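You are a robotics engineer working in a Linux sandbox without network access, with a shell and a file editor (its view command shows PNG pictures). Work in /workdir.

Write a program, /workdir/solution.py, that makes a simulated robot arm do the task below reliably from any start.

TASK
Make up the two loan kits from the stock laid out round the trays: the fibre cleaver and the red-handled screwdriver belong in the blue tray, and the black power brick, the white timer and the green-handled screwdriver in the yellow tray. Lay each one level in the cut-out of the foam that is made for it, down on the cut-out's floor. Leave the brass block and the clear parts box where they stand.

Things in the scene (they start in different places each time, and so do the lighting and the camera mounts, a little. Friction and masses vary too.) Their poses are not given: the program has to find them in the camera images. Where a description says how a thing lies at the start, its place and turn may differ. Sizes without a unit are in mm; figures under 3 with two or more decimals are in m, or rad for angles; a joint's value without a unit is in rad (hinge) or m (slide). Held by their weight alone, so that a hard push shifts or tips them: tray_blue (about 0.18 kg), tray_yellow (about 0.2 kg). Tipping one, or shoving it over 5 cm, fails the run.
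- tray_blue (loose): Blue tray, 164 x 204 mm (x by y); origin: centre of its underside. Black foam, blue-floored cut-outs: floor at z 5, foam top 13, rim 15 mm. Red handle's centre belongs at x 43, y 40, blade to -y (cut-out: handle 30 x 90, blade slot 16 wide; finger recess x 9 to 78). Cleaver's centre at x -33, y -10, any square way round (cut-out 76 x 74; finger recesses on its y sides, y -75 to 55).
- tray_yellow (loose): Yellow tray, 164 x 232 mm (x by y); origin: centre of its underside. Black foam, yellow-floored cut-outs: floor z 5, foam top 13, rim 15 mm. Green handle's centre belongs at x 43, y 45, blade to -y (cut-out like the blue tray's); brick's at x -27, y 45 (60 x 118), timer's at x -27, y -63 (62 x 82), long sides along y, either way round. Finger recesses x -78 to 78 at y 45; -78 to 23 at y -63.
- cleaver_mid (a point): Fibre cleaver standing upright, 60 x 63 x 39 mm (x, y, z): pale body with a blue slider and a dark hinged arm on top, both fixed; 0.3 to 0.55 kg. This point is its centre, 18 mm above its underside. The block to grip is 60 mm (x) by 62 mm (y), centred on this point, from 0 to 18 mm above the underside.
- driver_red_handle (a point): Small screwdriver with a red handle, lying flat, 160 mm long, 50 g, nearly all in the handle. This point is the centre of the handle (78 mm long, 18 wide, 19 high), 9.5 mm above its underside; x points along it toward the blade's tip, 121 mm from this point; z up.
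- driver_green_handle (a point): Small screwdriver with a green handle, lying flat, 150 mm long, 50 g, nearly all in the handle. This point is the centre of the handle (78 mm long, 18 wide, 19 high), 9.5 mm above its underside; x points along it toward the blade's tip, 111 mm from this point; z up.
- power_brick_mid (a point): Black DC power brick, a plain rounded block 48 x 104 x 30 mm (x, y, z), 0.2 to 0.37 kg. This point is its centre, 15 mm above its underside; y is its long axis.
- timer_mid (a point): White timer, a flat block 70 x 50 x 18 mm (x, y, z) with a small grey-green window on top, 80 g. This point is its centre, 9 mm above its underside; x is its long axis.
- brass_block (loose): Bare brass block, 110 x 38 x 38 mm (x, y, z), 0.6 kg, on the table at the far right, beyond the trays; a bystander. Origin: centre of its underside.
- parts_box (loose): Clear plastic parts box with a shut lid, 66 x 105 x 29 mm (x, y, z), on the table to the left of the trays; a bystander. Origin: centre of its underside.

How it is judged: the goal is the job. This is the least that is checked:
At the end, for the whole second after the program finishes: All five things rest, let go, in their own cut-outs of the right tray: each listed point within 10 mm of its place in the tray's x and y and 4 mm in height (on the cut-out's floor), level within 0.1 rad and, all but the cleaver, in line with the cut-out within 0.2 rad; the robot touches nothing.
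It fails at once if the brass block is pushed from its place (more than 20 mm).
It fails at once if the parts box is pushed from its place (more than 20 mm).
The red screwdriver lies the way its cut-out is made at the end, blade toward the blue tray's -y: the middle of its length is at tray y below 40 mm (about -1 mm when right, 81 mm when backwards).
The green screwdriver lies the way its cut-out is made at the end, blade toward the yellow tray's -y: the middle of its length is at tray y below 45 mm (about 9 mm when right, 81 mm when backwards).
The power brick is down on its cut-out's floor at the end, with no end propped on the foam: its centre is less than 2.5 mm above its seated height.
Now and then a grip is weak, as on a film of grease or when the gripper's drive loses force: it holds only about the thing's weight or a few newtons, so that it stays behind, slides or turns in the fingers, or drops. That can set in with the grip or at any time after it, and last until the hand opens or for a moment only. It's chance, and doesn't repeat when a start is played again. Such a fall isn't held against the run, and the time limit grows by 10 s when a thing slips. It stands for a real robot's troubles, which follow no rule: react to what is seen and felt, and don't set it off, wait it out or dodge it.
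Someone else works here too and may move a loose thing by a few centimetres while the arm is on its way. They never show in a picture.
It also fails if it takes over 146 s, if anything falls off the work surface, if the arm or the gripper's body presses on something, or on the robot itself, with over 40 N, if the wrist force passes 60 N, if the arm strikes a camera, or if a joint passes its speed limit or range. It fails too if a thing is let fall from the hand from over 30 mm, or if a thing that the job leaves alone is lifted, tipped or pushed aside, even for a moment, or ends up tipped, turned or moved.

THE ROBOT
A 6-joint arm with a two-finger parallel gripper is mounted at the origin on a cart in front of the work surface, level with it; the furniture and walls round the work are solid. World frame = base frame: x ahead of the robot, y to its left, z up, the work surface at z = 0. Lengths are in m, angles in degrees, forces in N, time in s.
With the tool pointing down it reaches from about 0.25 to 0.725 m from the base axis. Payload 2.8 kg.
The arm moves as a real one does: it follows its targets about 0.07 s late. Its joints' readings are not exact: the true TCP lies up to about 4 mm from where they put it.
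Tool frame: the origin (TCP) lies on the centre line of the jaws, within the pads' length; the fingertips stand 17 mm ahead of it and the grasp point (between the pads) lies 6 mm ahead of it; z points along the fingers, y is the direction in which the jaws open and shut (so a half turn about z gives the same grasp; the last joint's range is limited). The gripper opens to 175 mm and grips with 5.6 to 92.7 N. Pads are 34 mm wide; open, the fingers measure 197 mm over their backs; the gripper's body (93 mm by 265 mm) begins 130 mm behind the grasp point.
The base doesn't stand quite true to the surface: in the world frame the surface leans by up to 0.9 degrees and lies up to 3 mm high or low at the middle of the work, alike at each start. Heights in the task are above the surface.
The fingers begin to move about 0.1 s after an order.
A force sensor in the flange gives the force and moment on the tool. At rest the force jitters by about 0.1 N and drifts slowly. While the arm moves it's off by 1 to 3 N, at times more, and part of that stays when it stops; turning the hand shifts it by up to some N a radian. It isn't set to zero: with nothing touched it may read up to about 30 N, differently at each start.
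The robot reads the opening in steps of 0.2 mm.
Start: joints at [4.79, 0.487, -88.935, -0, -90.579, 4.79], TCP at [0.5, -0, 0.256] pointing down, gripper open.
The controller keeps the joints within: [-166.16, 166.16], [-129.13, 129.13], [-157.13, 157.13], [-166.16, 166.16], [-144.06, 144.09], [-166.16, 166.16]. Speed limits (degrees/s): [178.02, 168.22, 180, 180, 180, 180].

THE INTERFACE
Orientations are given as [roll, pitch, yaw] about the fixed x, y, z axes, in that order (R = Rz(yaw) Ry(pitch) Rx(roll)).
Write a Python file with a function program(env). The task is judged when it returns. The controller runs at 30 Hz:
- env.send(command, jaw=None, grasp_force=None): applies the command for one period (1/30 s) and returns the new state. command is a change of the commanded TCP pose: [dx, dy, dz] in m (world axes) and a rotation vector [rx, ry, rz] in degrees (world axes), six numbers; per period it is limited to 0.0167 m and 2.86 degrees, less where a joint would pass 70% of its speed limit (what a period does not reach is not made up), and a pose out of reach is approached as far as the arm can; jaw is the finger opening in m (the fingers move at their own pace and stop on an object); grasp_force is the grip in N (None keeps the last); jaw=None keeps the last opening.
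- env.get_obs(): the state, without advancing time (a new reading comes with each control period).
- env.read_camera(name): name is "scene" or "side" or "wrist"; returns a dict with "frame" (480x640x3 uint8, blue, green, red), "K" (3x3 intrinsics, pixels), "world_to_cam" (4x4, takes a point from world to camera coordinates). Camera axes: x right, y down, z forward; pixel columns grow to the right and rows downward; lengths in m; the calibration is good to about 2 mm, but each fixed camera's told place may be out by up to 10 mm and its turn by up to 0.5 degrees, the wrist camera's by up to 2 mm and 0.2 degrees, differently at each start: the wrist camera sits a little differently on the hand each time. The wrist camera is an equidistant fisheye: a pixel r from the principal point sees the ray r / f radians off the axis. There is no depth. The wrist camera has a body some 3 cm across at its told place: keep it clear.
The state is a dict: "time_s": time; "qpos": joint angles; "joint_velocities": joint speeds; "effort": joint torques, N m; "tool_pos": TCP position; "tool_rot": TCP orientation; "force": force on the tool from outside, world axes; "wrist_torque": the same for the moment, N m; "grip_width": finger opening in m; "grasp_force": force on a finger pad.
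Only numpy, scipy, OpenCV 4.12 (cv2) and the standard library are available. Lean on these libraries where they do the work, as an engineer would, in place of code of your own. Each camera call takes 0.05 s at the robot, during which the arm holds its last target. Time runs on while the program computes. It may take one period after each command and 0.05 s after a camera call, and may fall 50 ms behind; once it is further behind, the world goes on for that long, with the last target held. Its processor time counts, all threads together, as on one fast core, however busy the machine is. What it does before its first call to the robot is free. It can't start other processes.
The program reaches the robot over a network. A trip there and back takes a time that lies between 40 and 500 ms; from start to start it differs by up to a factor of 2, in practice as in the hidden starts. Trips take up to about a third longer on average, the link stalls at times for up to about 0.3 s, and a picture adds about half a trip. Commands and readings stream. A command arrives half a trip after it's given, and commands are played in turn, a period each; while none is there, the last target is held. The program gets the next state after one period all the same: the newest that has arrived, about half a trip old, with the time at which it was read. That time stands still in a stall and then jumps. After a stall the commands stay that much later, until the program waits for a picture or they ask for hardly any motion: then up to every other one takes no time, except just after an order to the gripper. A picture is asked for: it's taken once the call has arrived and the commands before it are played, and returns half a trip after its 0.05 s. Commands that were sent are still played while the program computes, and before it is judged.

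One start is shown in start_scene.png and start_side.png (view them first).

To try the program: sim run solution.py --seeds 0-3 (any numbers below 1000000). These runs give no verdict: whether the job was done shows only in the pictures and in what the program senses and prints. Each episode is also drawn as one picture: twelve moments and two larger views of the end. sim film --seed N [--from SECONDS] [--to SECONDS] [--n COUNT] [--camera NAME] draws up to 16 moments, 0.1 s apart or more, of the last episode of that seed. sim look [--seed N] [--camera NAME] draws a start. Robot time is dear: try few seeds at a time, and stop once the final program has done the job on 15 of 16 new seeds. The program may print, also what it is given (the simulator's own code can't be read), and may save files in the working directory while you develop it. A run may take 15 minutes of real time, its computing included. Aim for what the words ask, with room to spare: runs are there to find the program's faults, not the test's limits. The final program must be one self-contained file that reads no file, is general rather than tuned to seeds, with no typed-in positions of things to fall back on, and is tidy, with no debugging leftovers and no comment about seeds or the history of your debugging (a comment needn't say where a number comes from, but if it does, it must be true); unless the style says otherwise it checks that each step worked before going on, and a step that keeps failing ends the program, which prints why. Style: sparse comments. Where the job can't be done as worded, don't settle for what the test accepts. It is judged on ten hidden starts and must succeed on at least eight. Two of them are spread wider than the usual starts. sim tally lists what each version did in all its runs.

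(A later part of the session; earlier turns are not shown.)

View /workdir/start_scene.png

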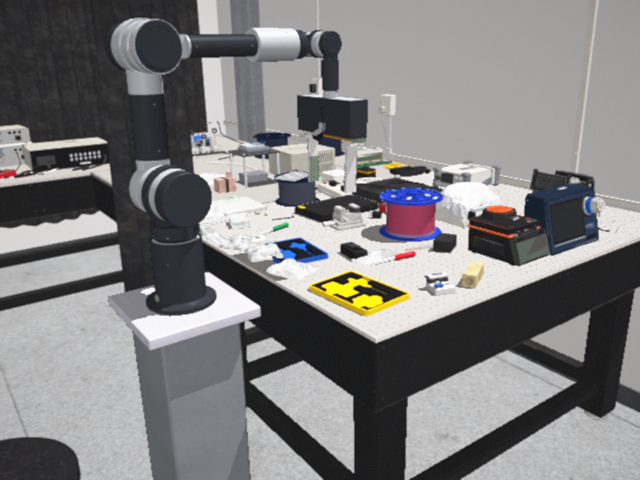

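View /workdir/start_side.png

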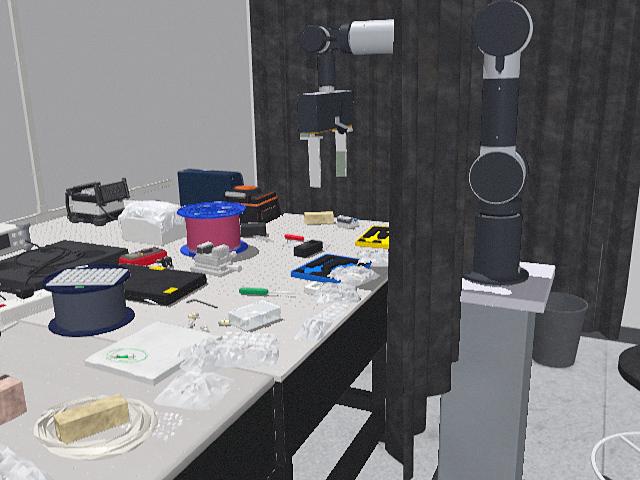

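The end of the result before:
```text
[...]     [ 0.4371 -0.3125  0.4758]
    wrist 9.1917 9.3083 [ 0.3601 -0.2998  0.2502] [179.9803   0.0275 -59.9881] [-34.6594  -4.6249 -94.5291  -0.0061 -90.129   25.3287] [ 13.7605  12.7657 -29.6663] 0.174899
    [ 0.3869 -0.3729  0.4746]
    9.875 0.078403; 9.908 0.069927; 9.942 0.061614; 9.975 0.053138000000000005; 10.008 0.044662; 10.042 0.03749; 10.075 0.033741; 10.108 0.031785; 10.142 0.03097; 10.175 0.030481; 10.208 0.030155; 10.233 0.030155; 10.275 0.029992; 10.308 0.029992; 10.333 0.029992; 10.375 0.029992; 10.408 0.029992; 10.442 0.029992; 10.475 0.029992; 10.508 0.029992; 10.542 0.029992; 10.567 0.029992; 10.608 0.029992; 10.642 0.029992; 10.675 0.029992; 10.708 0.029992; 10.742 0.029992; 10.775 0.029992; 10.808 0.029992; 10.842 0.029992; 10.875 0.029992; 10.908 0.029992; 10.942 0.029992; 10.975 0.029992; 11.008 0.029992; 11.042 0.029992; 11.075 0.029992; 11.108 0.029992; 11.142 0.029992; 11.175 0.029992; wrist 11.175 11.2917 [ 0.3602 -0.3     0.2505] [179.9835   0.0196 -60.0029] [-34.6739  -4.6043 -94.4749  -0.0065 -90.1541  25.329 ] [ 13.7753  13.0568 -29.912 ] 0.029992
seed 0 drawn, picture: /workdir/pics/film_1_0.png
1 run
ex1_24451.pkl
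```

```bash
cd /workdir; python -c "
import cv2,numpy as np,pickle,glob
r=pickle.load(open(glob.glob('d/ex1*')[0],'rb'))
im=[c['frame'] for n,c,s in r[3:]]
cv2.imwrite('m.png',np.vstack([np.hstack(im[i*3:i*3+3]) for i in range(3)]))"
```

View /workdir/m.png

View /workdir/pics/film_1_0.png

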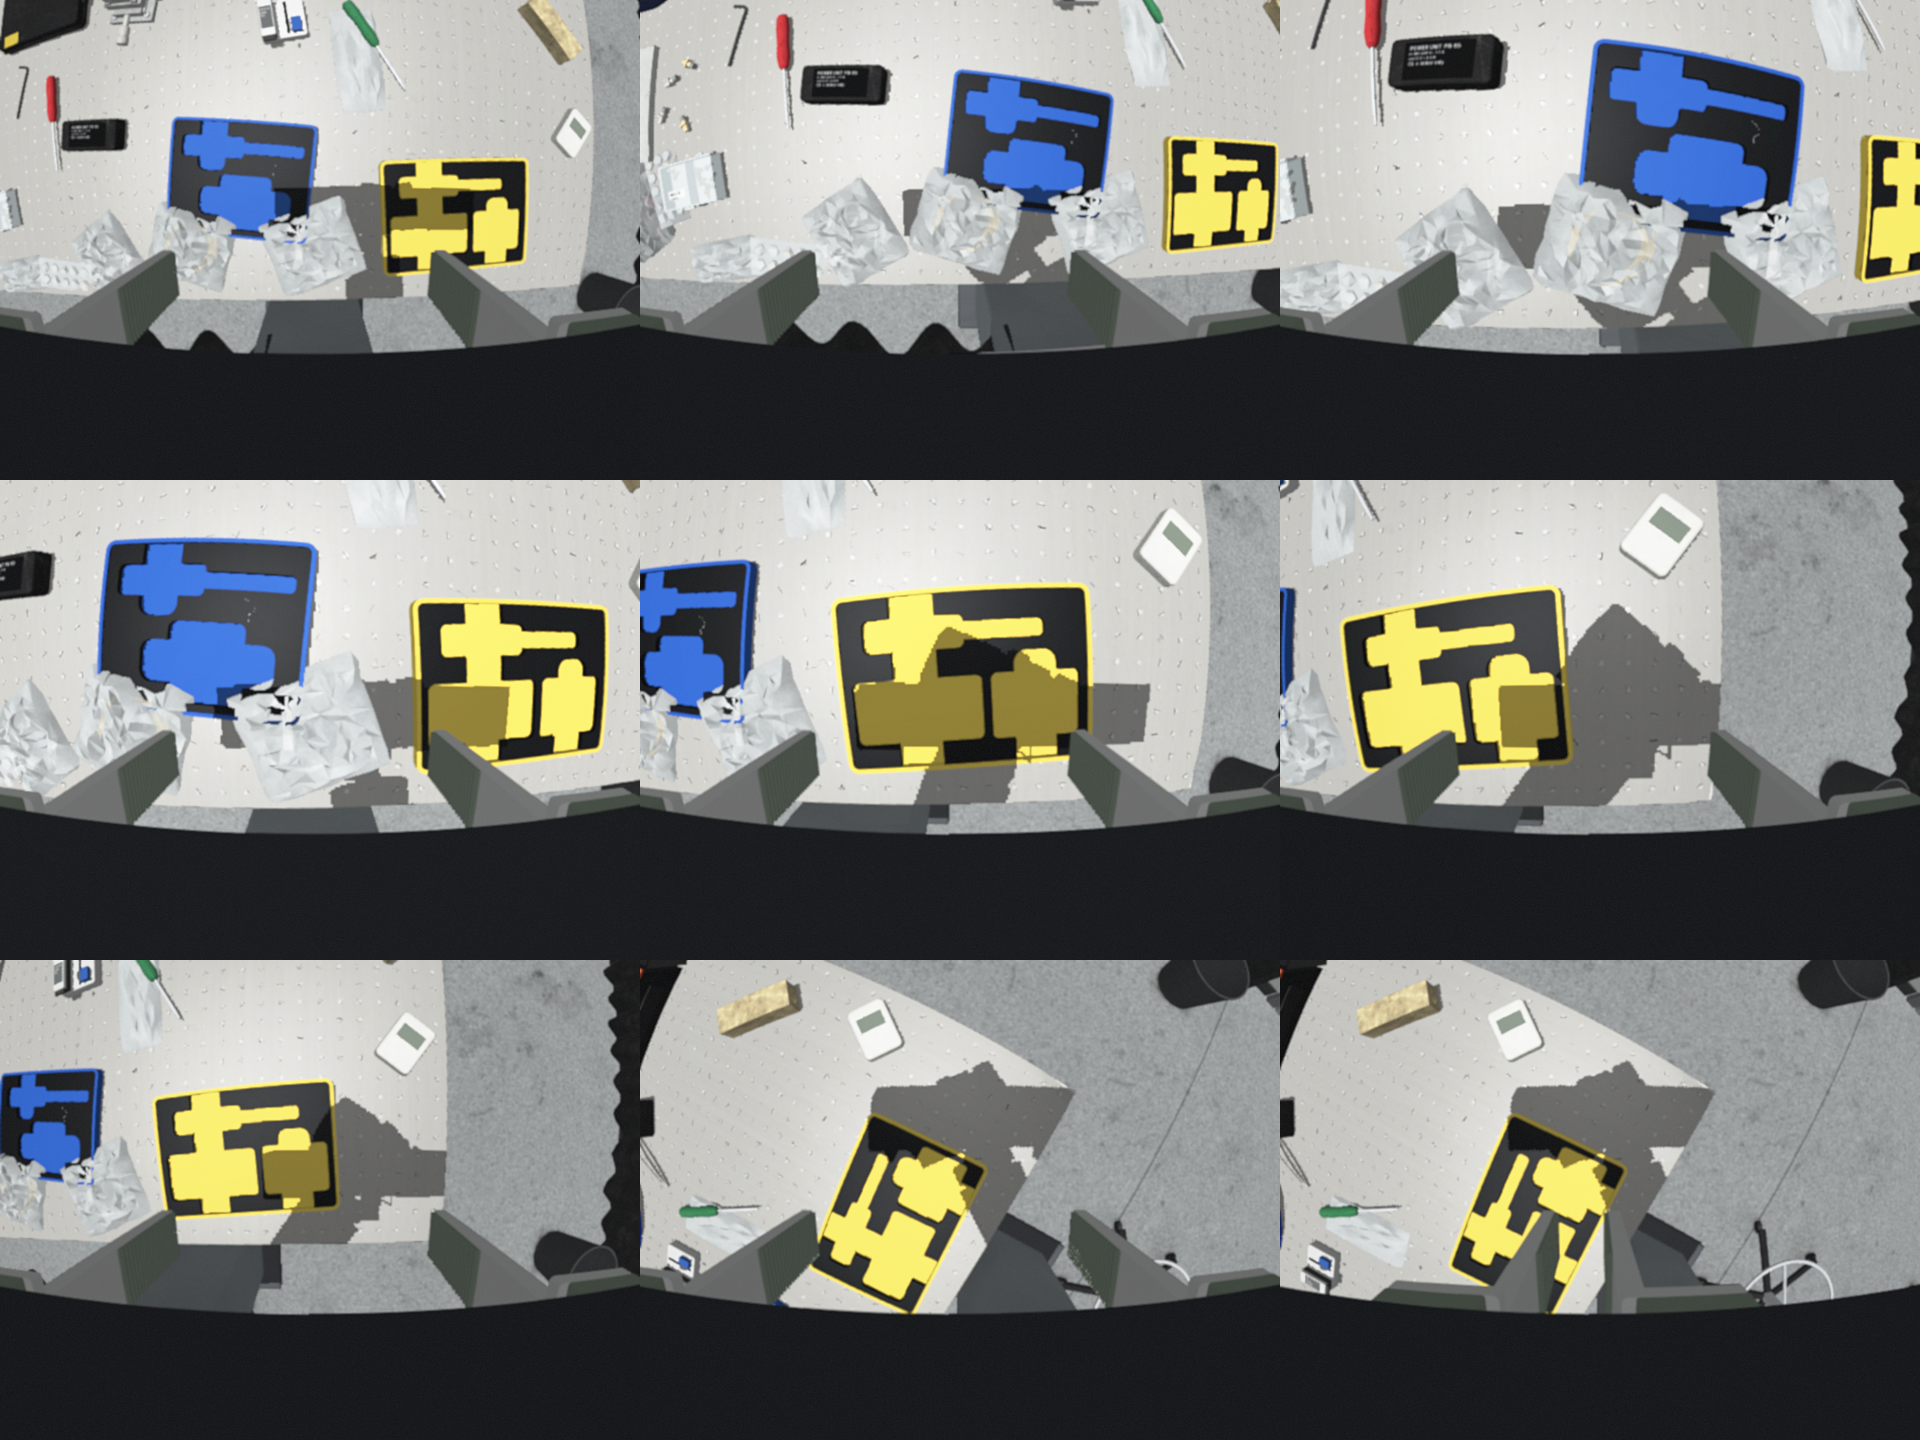

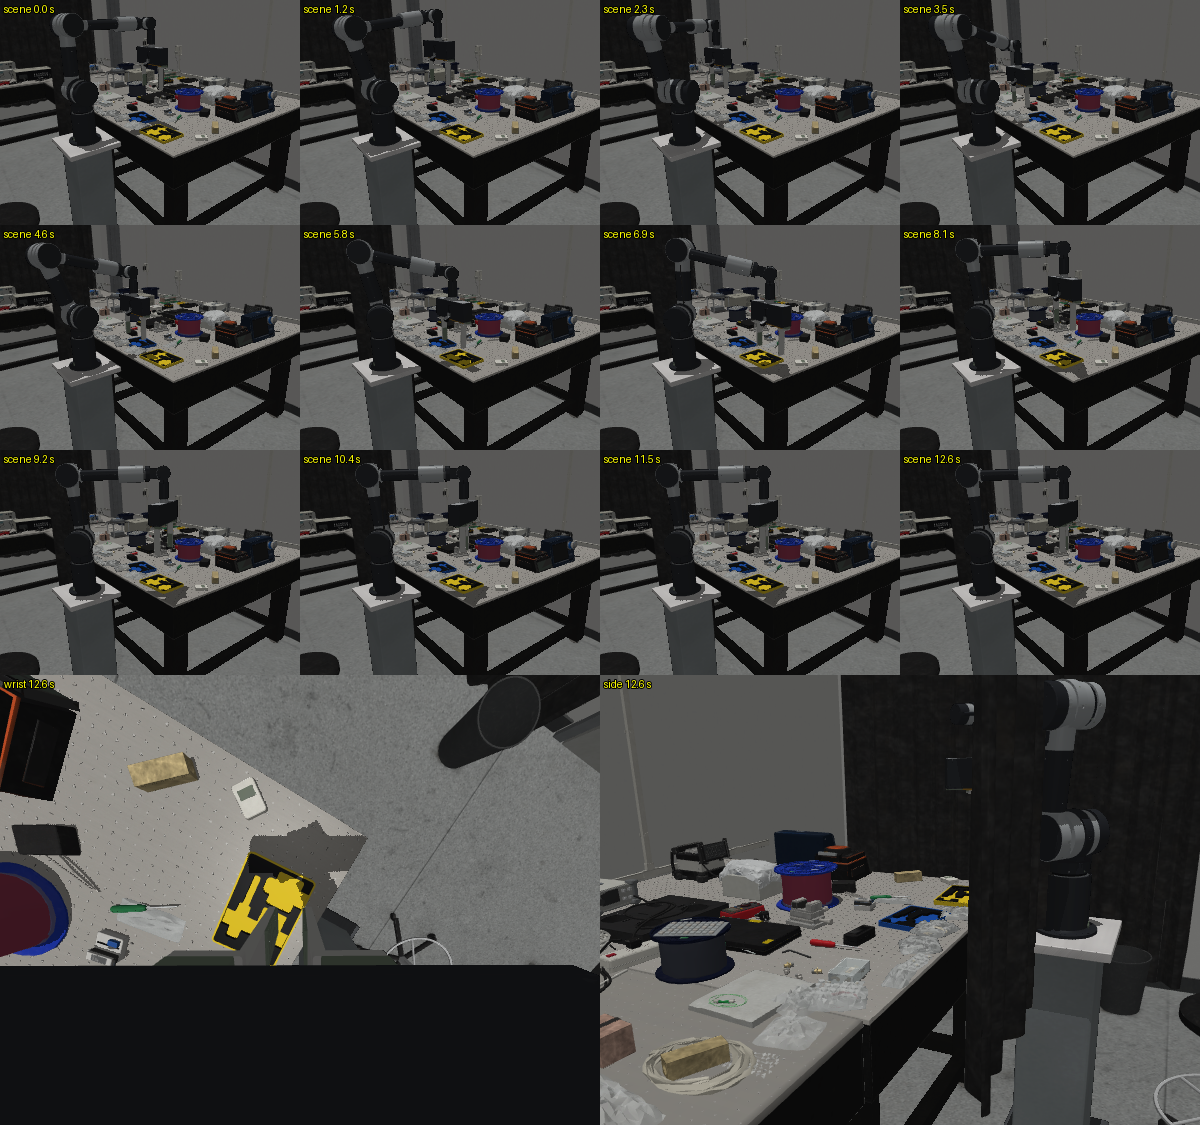

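```bash
cd /workdir; mkdir -p looks; for s in $(seq 0 39); do f=$(sim look --seed $s --camera wrist | awk '{print $2}'); mv $f looks/w$s.png; done; cat > vis.py <<'E'
import cv2,numpy as np,pickle,glob
def project(c,P):
    T=c['world_to_cam'];K=c['K'];q=P@T[:3,:3].T+T[:3,3]
    r=np.hypot(q[...,0],q[...,1]);k=np.arctan2(r,q[...,2])/np.maximum(r,1e-9)
    return np.stack([K[0,0]*k*q[...,0]+K[0,2],K[1,1]*k*q[...,1]+K[1,2]],-1)
def ortho(c,x0,x1,y0,y1,z,res):
    X,Y=np.meshgrid(np.arange(x1,x0,-res),np.arange(y1,y0,-res),indexing='ij')
    uv=project(c,np.stack([X,Y,X*0+z],-1)).astype(np.float32)
    return cv2.remap(c['frame'],uv[...,0],uv[...,1],cv2.INTER_CUBIC)
def tile(ims,n):
    ims=list(ims)
    while len(ims)%n: ims.append(ims[0]*0)
    return np.vstack([np.hstack(ims[i:i+n]) for i in range(0,len(ims),n)])
E
python -c "
from vis import *
r=pickle.load(open(glob.glob('d/ex1*')[0],'rb'));c=dict(r[2][1])
ims=[]
for s in range(40):
    c['frame']=cv2.imread(f'looks/w{s}.png');o=ortho(c,.15,.8,-.6,.5,.01,.0022)
    for x in (.2,.3,.4,.5,.6,.7): cv2.line(o,(0,int((.8-x)/.0022)),(8,int((.8-x)/.0022)),(0,0,255))
    for y in np.arange(-.5,.5,.1): cv2.line(o,(int((.5-y)/.0022),0),(int((.5-y)/.0022),8),(0,0,255))
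    cv2.putText(o,str(s),(10,30),0,.7,(0,255,255),2);ims.append(o)
cv2.imwrite('m.png',tile(ims[:20],4));cv2.imwrite('m2.png',tile(ims[20:],4))"
```

View /workdir/m.png

View /workdir/m2.png

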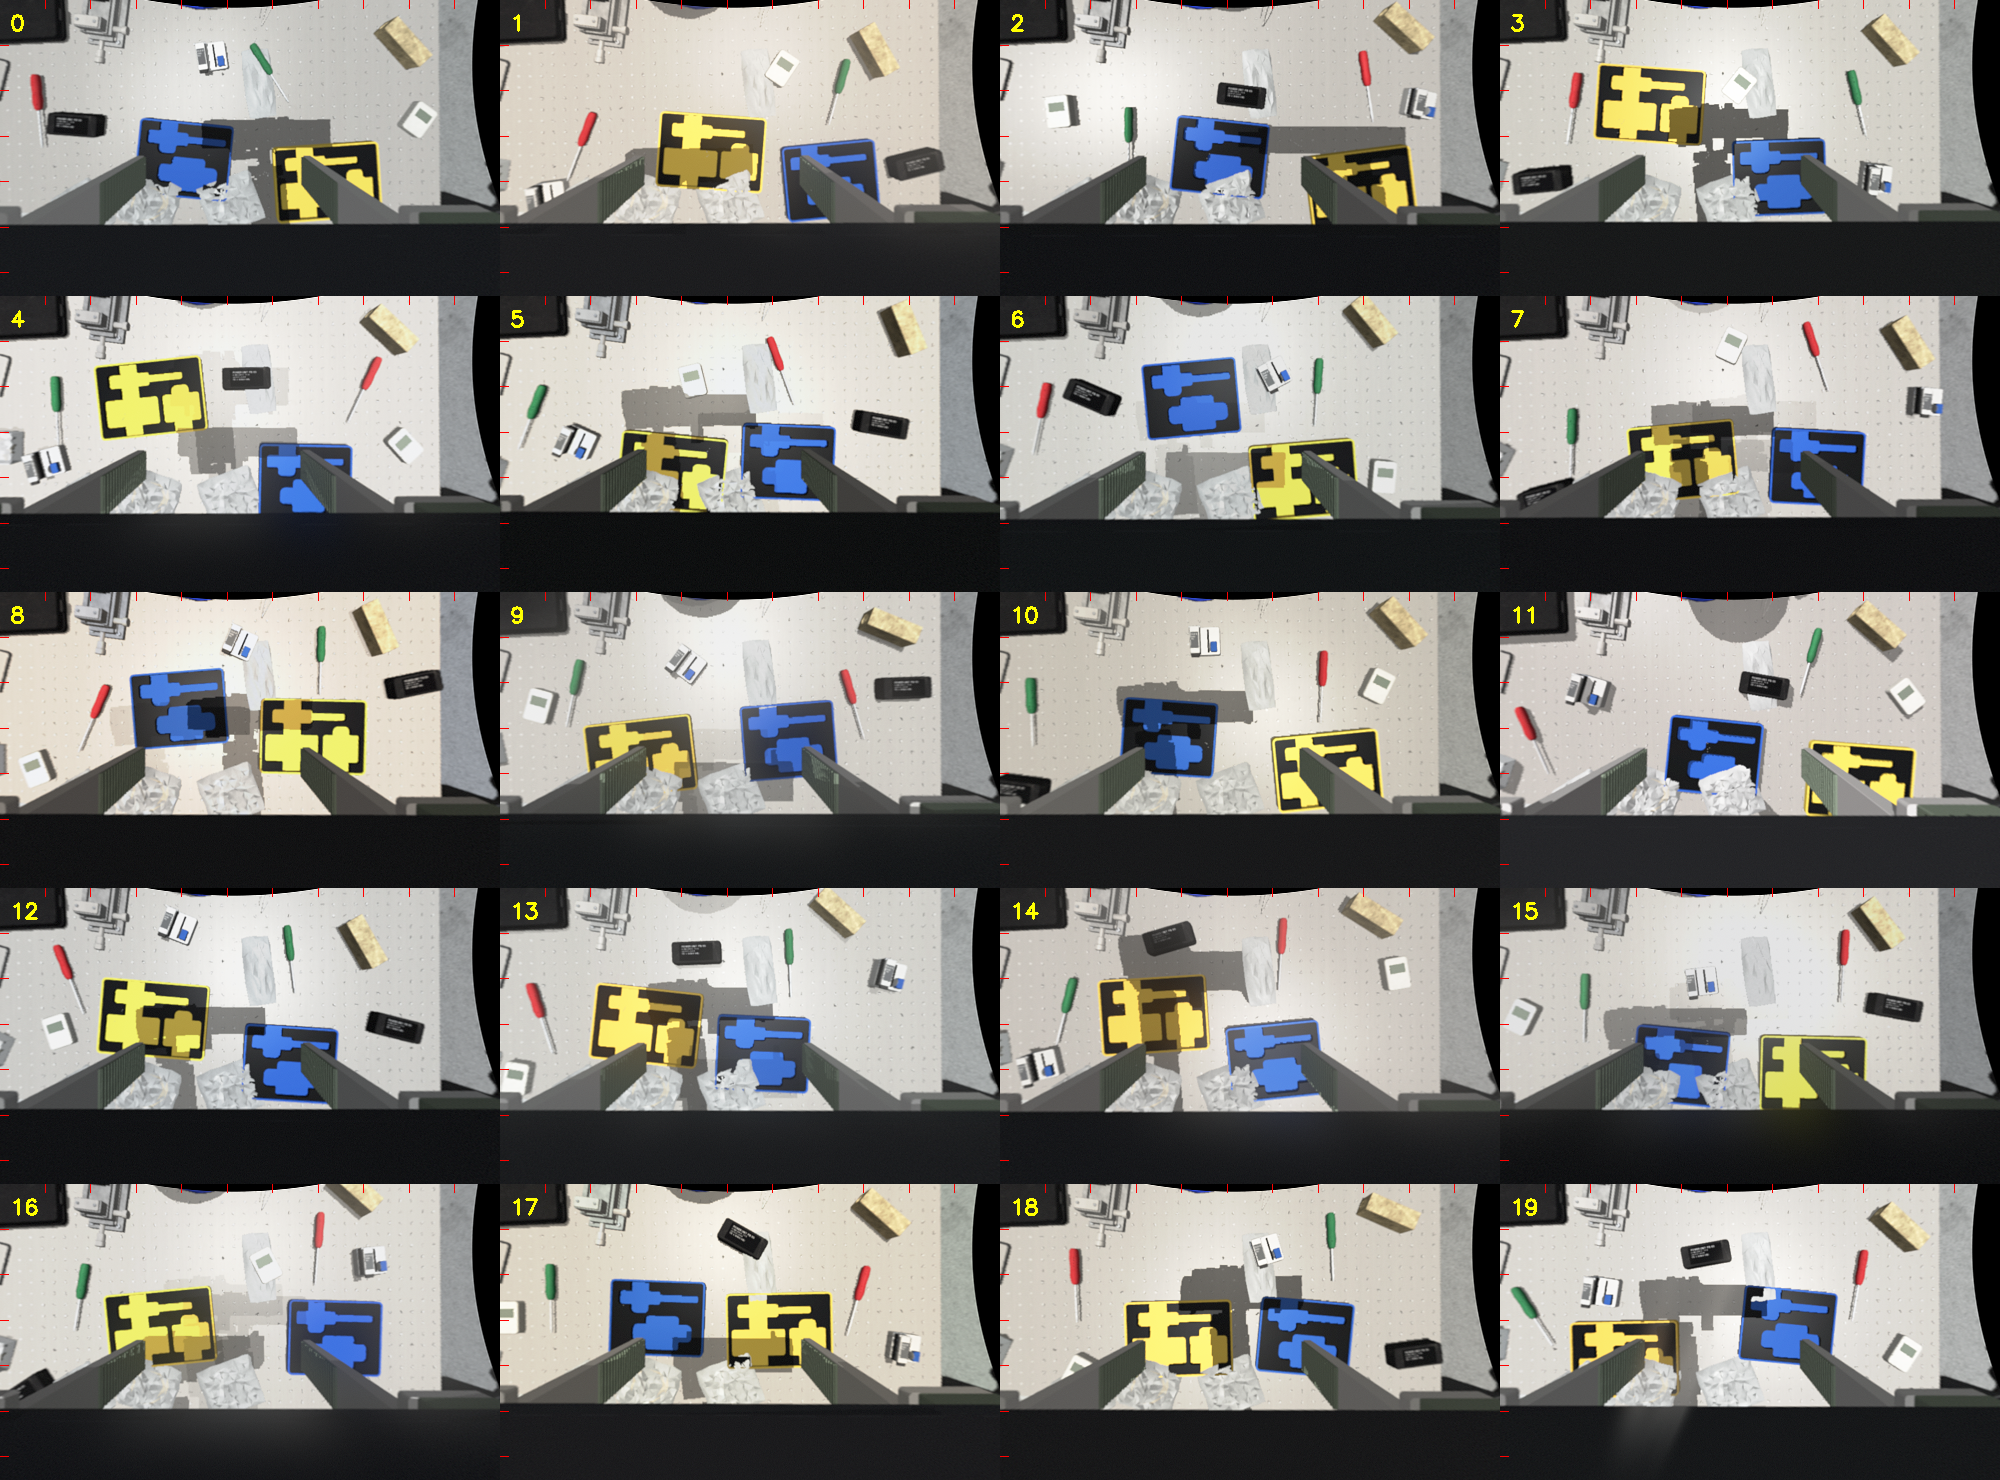

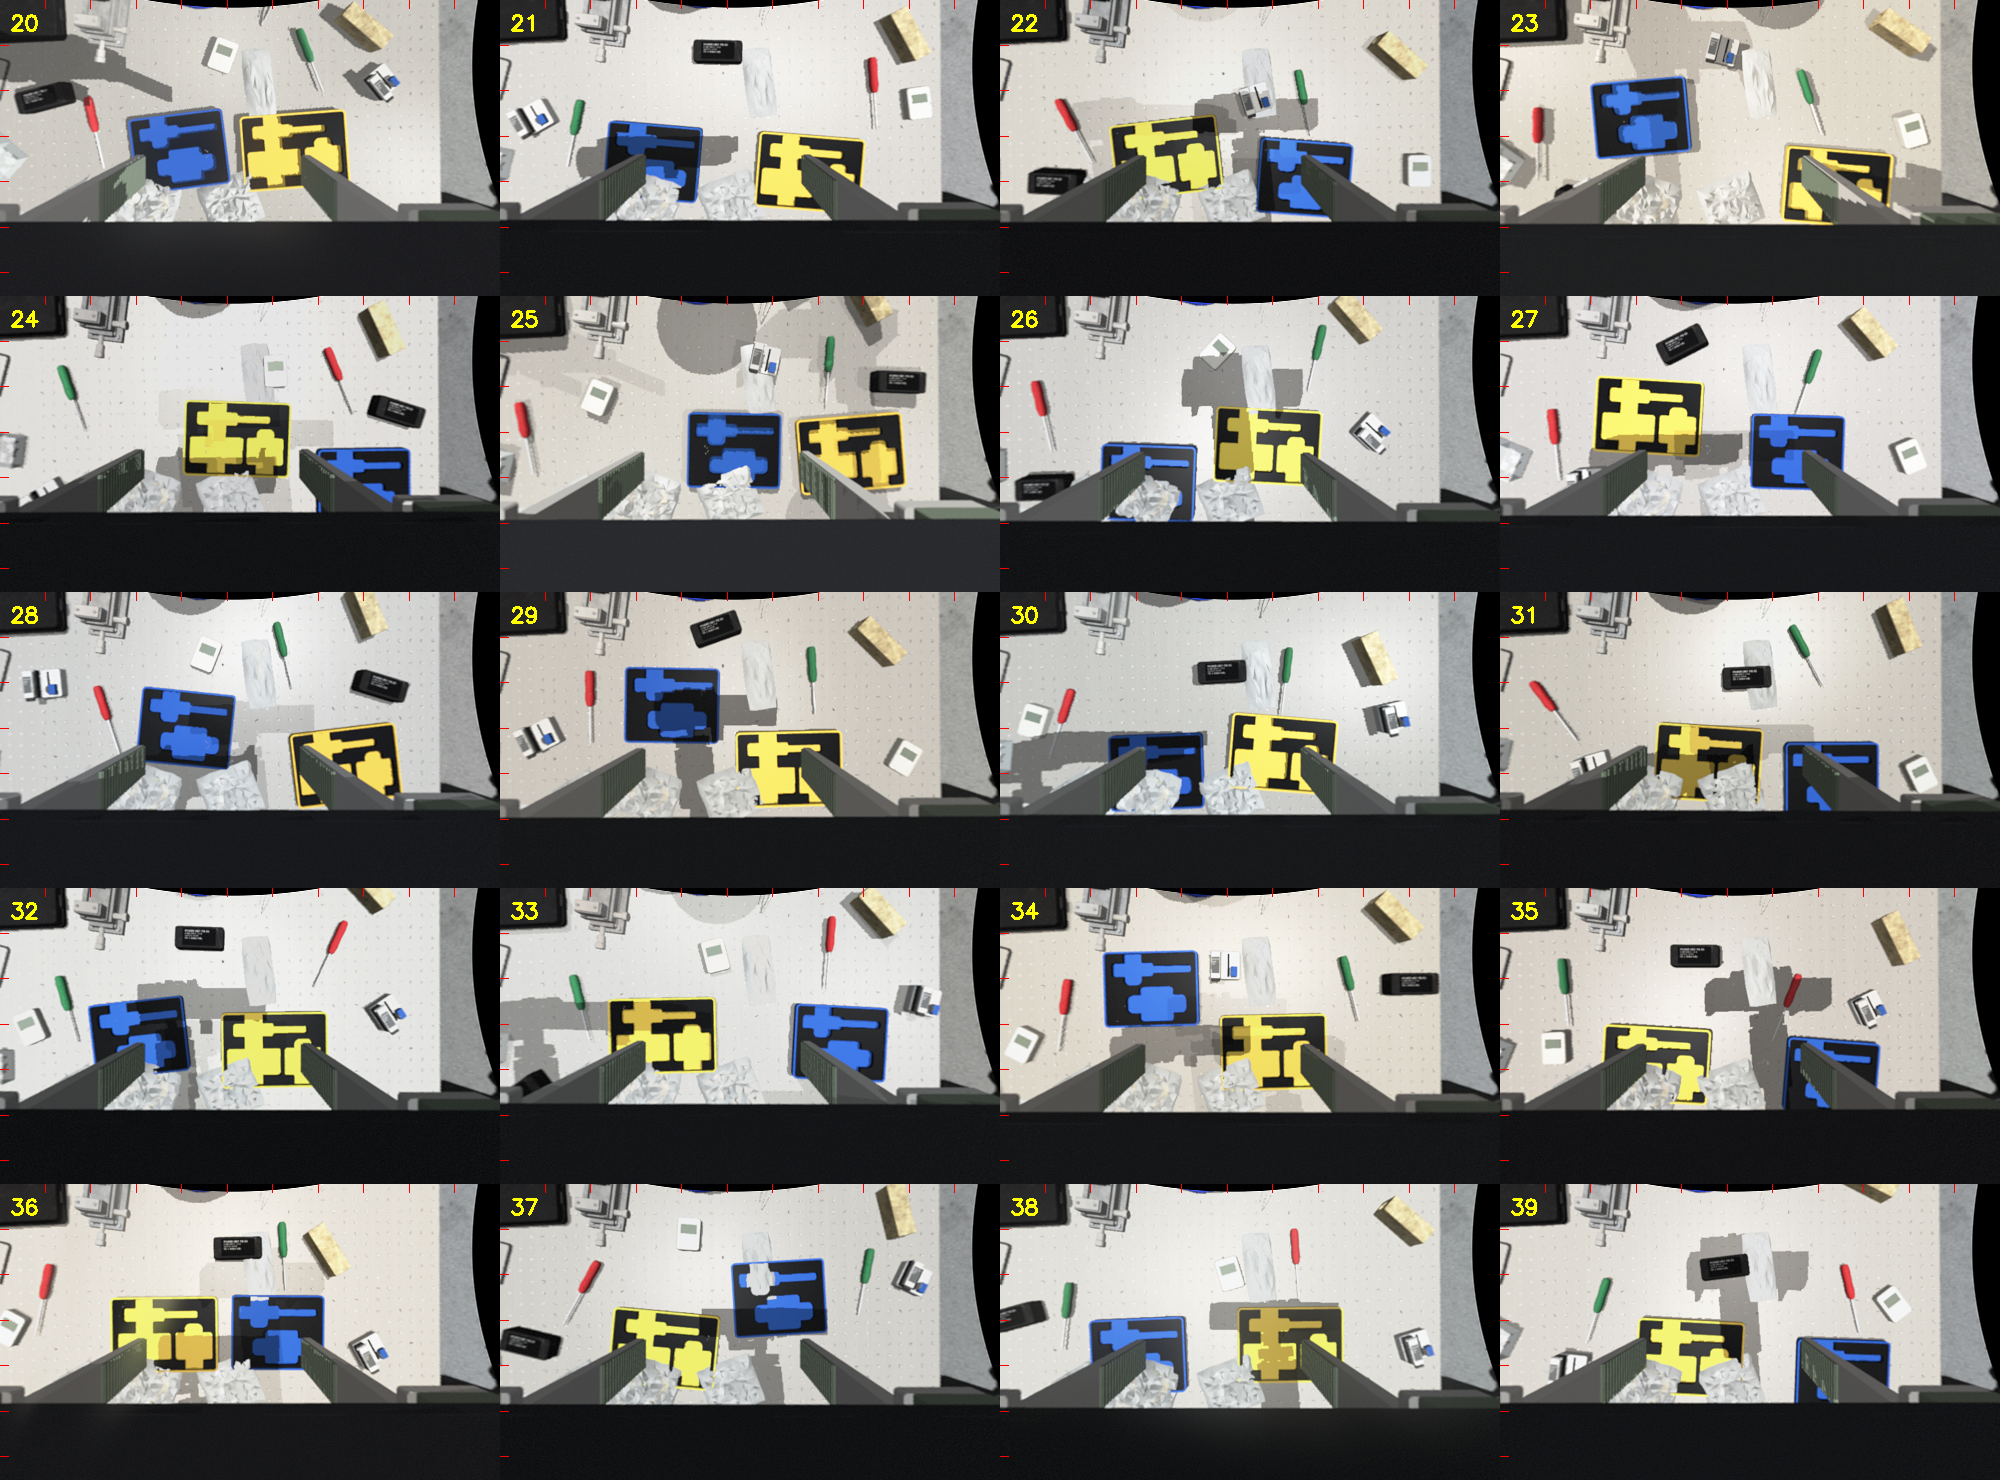

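```bash
cd /workdir; cat > ex2.py <<'E'
import numpy as np, cv2, pickle, time, os
def program(env):
    np.set_printoptions(precision=4,suppress=True)
    s=env.get_obs(); rec=[];log=[]
    def snap(n='wrist'):
        c=env.read_camera(n); s=env.get_obs(); rec.append((n,c,s)); return c
    p=np.array(s['tool_pos']); yaw=0
    def send(c,**k):
        s=env.send(c,**k); log.append((p.copy(),s)); return s
    def go(q,y,jaw=None):
        nonlocal p,yaw
        q=np.array(q); n=int(max(np.linalg.norm(q-p)/0.008,abs(y-yaw)/1.6,10))
        u=np.linspace(0,1,n+1); u=u*u*(3-2*u); d0=q-p
        for d in np.diff(u): p=p+d0*d; send(list(d0*d)+[0,0,(y-yaw)*d],jaw=jaw)
        yaw=y
        for i in range(10): s=send([0]*6)
        return s
    def touch(x,y):
        nonlocal p
        go((x,y,.08),yaw,0.02); s=go((x,y,.03),yaw); f0=s['force'][2]; o=[]
        snap()
        while p[2]>0.002:
            p=p-[0,0,.0003]; s=send([0,0,-.0003,0,0,0]); o.append((p[2]*1e3,s['tool_pos'][2]*1e3,s['force'][2]-f0))
            if s['force'][2]-f0>3: break
        for i in range(6):
            s=send([0]*6); o.append((p[2]*1e3,s['tool_pos'][2]*1e3,s['force'][2]-f0))
        print(x,y,s['tool_pos'],np.round(o[-10:],2).tolist()); snap()
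        go((x,y,.08),yaw)
    go((.66,.034,.08),0,.1);snap(); go((.6,.034,.07),0);snap(); go((.62,.12,.07),0);snap(); go((.62,-.074,.07),0);snap();go((.67,-.074,.05),0);snap()
    touch(.66,-.22)
    go((.538,-.422,.06),-35,.1);snap();go((.48,-.38,.06),-35);snap();go((.48,-.38,.08),0)
    touch(.40,-.43)
    go((.36,-.24,.08),0,.17);snap();go((.33,-.24,.05),0);snap();go((.38,-.24,.07),90,.05);snap();go((.45,.09,.07),90);snap();go((.42,.09,.06),0,.17);snap()
    touch(.42,-.06)
    go((.525,.333,.08),0,.1);snap();go((.525,.333,.07),80);snap();go((.598,.416,.07),0,.06);snap();go((.53,.416,.07),0);snap()
    touch(.42,.36); touch(.62,.2)
    go((.62,.1,.3),0,.17);snap();go((.62,-.15,.3),0,.17);snap()
    pickle.dump((rec,log),open(f'd/ex2.pkl','wb'))
E
sim run ex2.py --seeds 0;  python -c "
from vis import *
r,l=pickle.load(open('d/ex2.pkl','rb'))
im=[c['frame'][:370] for n,c,s in r];print(len(im))
cv2.imwrite('m.png',tile(im[:15],3));cv2.imwrite('m2.png',tile(im[15:],3))"
```

View /workdir/m.png

View /workdir/m2.png

```text
seed 0: ran (49.74 s)
  peaks (forces smoothed over 0.04 s; joint_speed as a share of its limit): {'wrist_N': 52.25, 'joint_speed': 0.41}
  printed:
    0.66 -0.22 [ 0.6604 -0.2199  0.0176] [[16.8, 18.42, 0.49], [16.5, 18.06, 0.45], [16.2, 17.74, -0.06], [15.9, 17.62, 7.48], [15.9, 17.61, 8.99], [15.9, 17.6, 9.4], [15.9, 17.6, 9.68], [15.9, 17.6, 9.51], [15.9, 17.61, 9.74], [15.9, 17.62, 9.39]]
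    0.4 -0.43 [ 0.4005 -0.4299  0.015 ] [[14.4, 15.94, -0.38], [14.1, 15.65, -0.83], [13.8, 15.33, -0.79], [13.5, 15.08, 5.42], [13.5, 15.05, 12.24], [13.5, 15.05, 12.12], [13.5, 15.05, 11.82], [13.5, 15.05, 12.46], [13.5, 15.05, 12.43], [13.5, 15.03, 12.09]]
    0.42 -0.06 [ 0.4204 -0.06    0.0182] [[15.6, 19.35, 0.07], [15.3, 18.99, -0.11], [15.0, 18.62, 0.37], [14.7, 18.3, 5.49], [14.7, 18.25, 18.57], [14.7, 18.24, 21.43], [14.7, 18.23, 23.09], [14.7, 18.22, 26.69], [14.7, 18.19, 31.7], [14.7, 18.18, 37.31]]
    0.42 0.36 [0.4203 0.36   0.0217] [[20.7, 22.31, 0.25], [20.4, 21.99, 0.77], [20.1, 21.75, 0.5], [19.8, 21.68, 14.07], [19.8, 21.67, 13.54], [19.8, 21.67, 14.28], [19.8, 21.66, 14.54], [19.8, 21.67, 14.17], [19.8, 21.66, 14.61], [19.8, 21.67, 14.55]]
    0.62 0.2 [0.6203 0.2001 0.0209] [[19.2, 21.8, -0.47], [18.9, 21.49, -0.28], [18.6, 21.25, 0.1], [18.3, 20.98, 7.47], [18.3, 20.97, 9.57], [18.3, 20.95, 9.57], [18.3, 20.96, 10.27], [18.3, 20.94, 12.34], [18.3, 20.92, 16.23], [18.3, 20.92, 17.95]]
seed 0 drawn, picture: /workdir/pics/film_2_0.png
1 run
28
```

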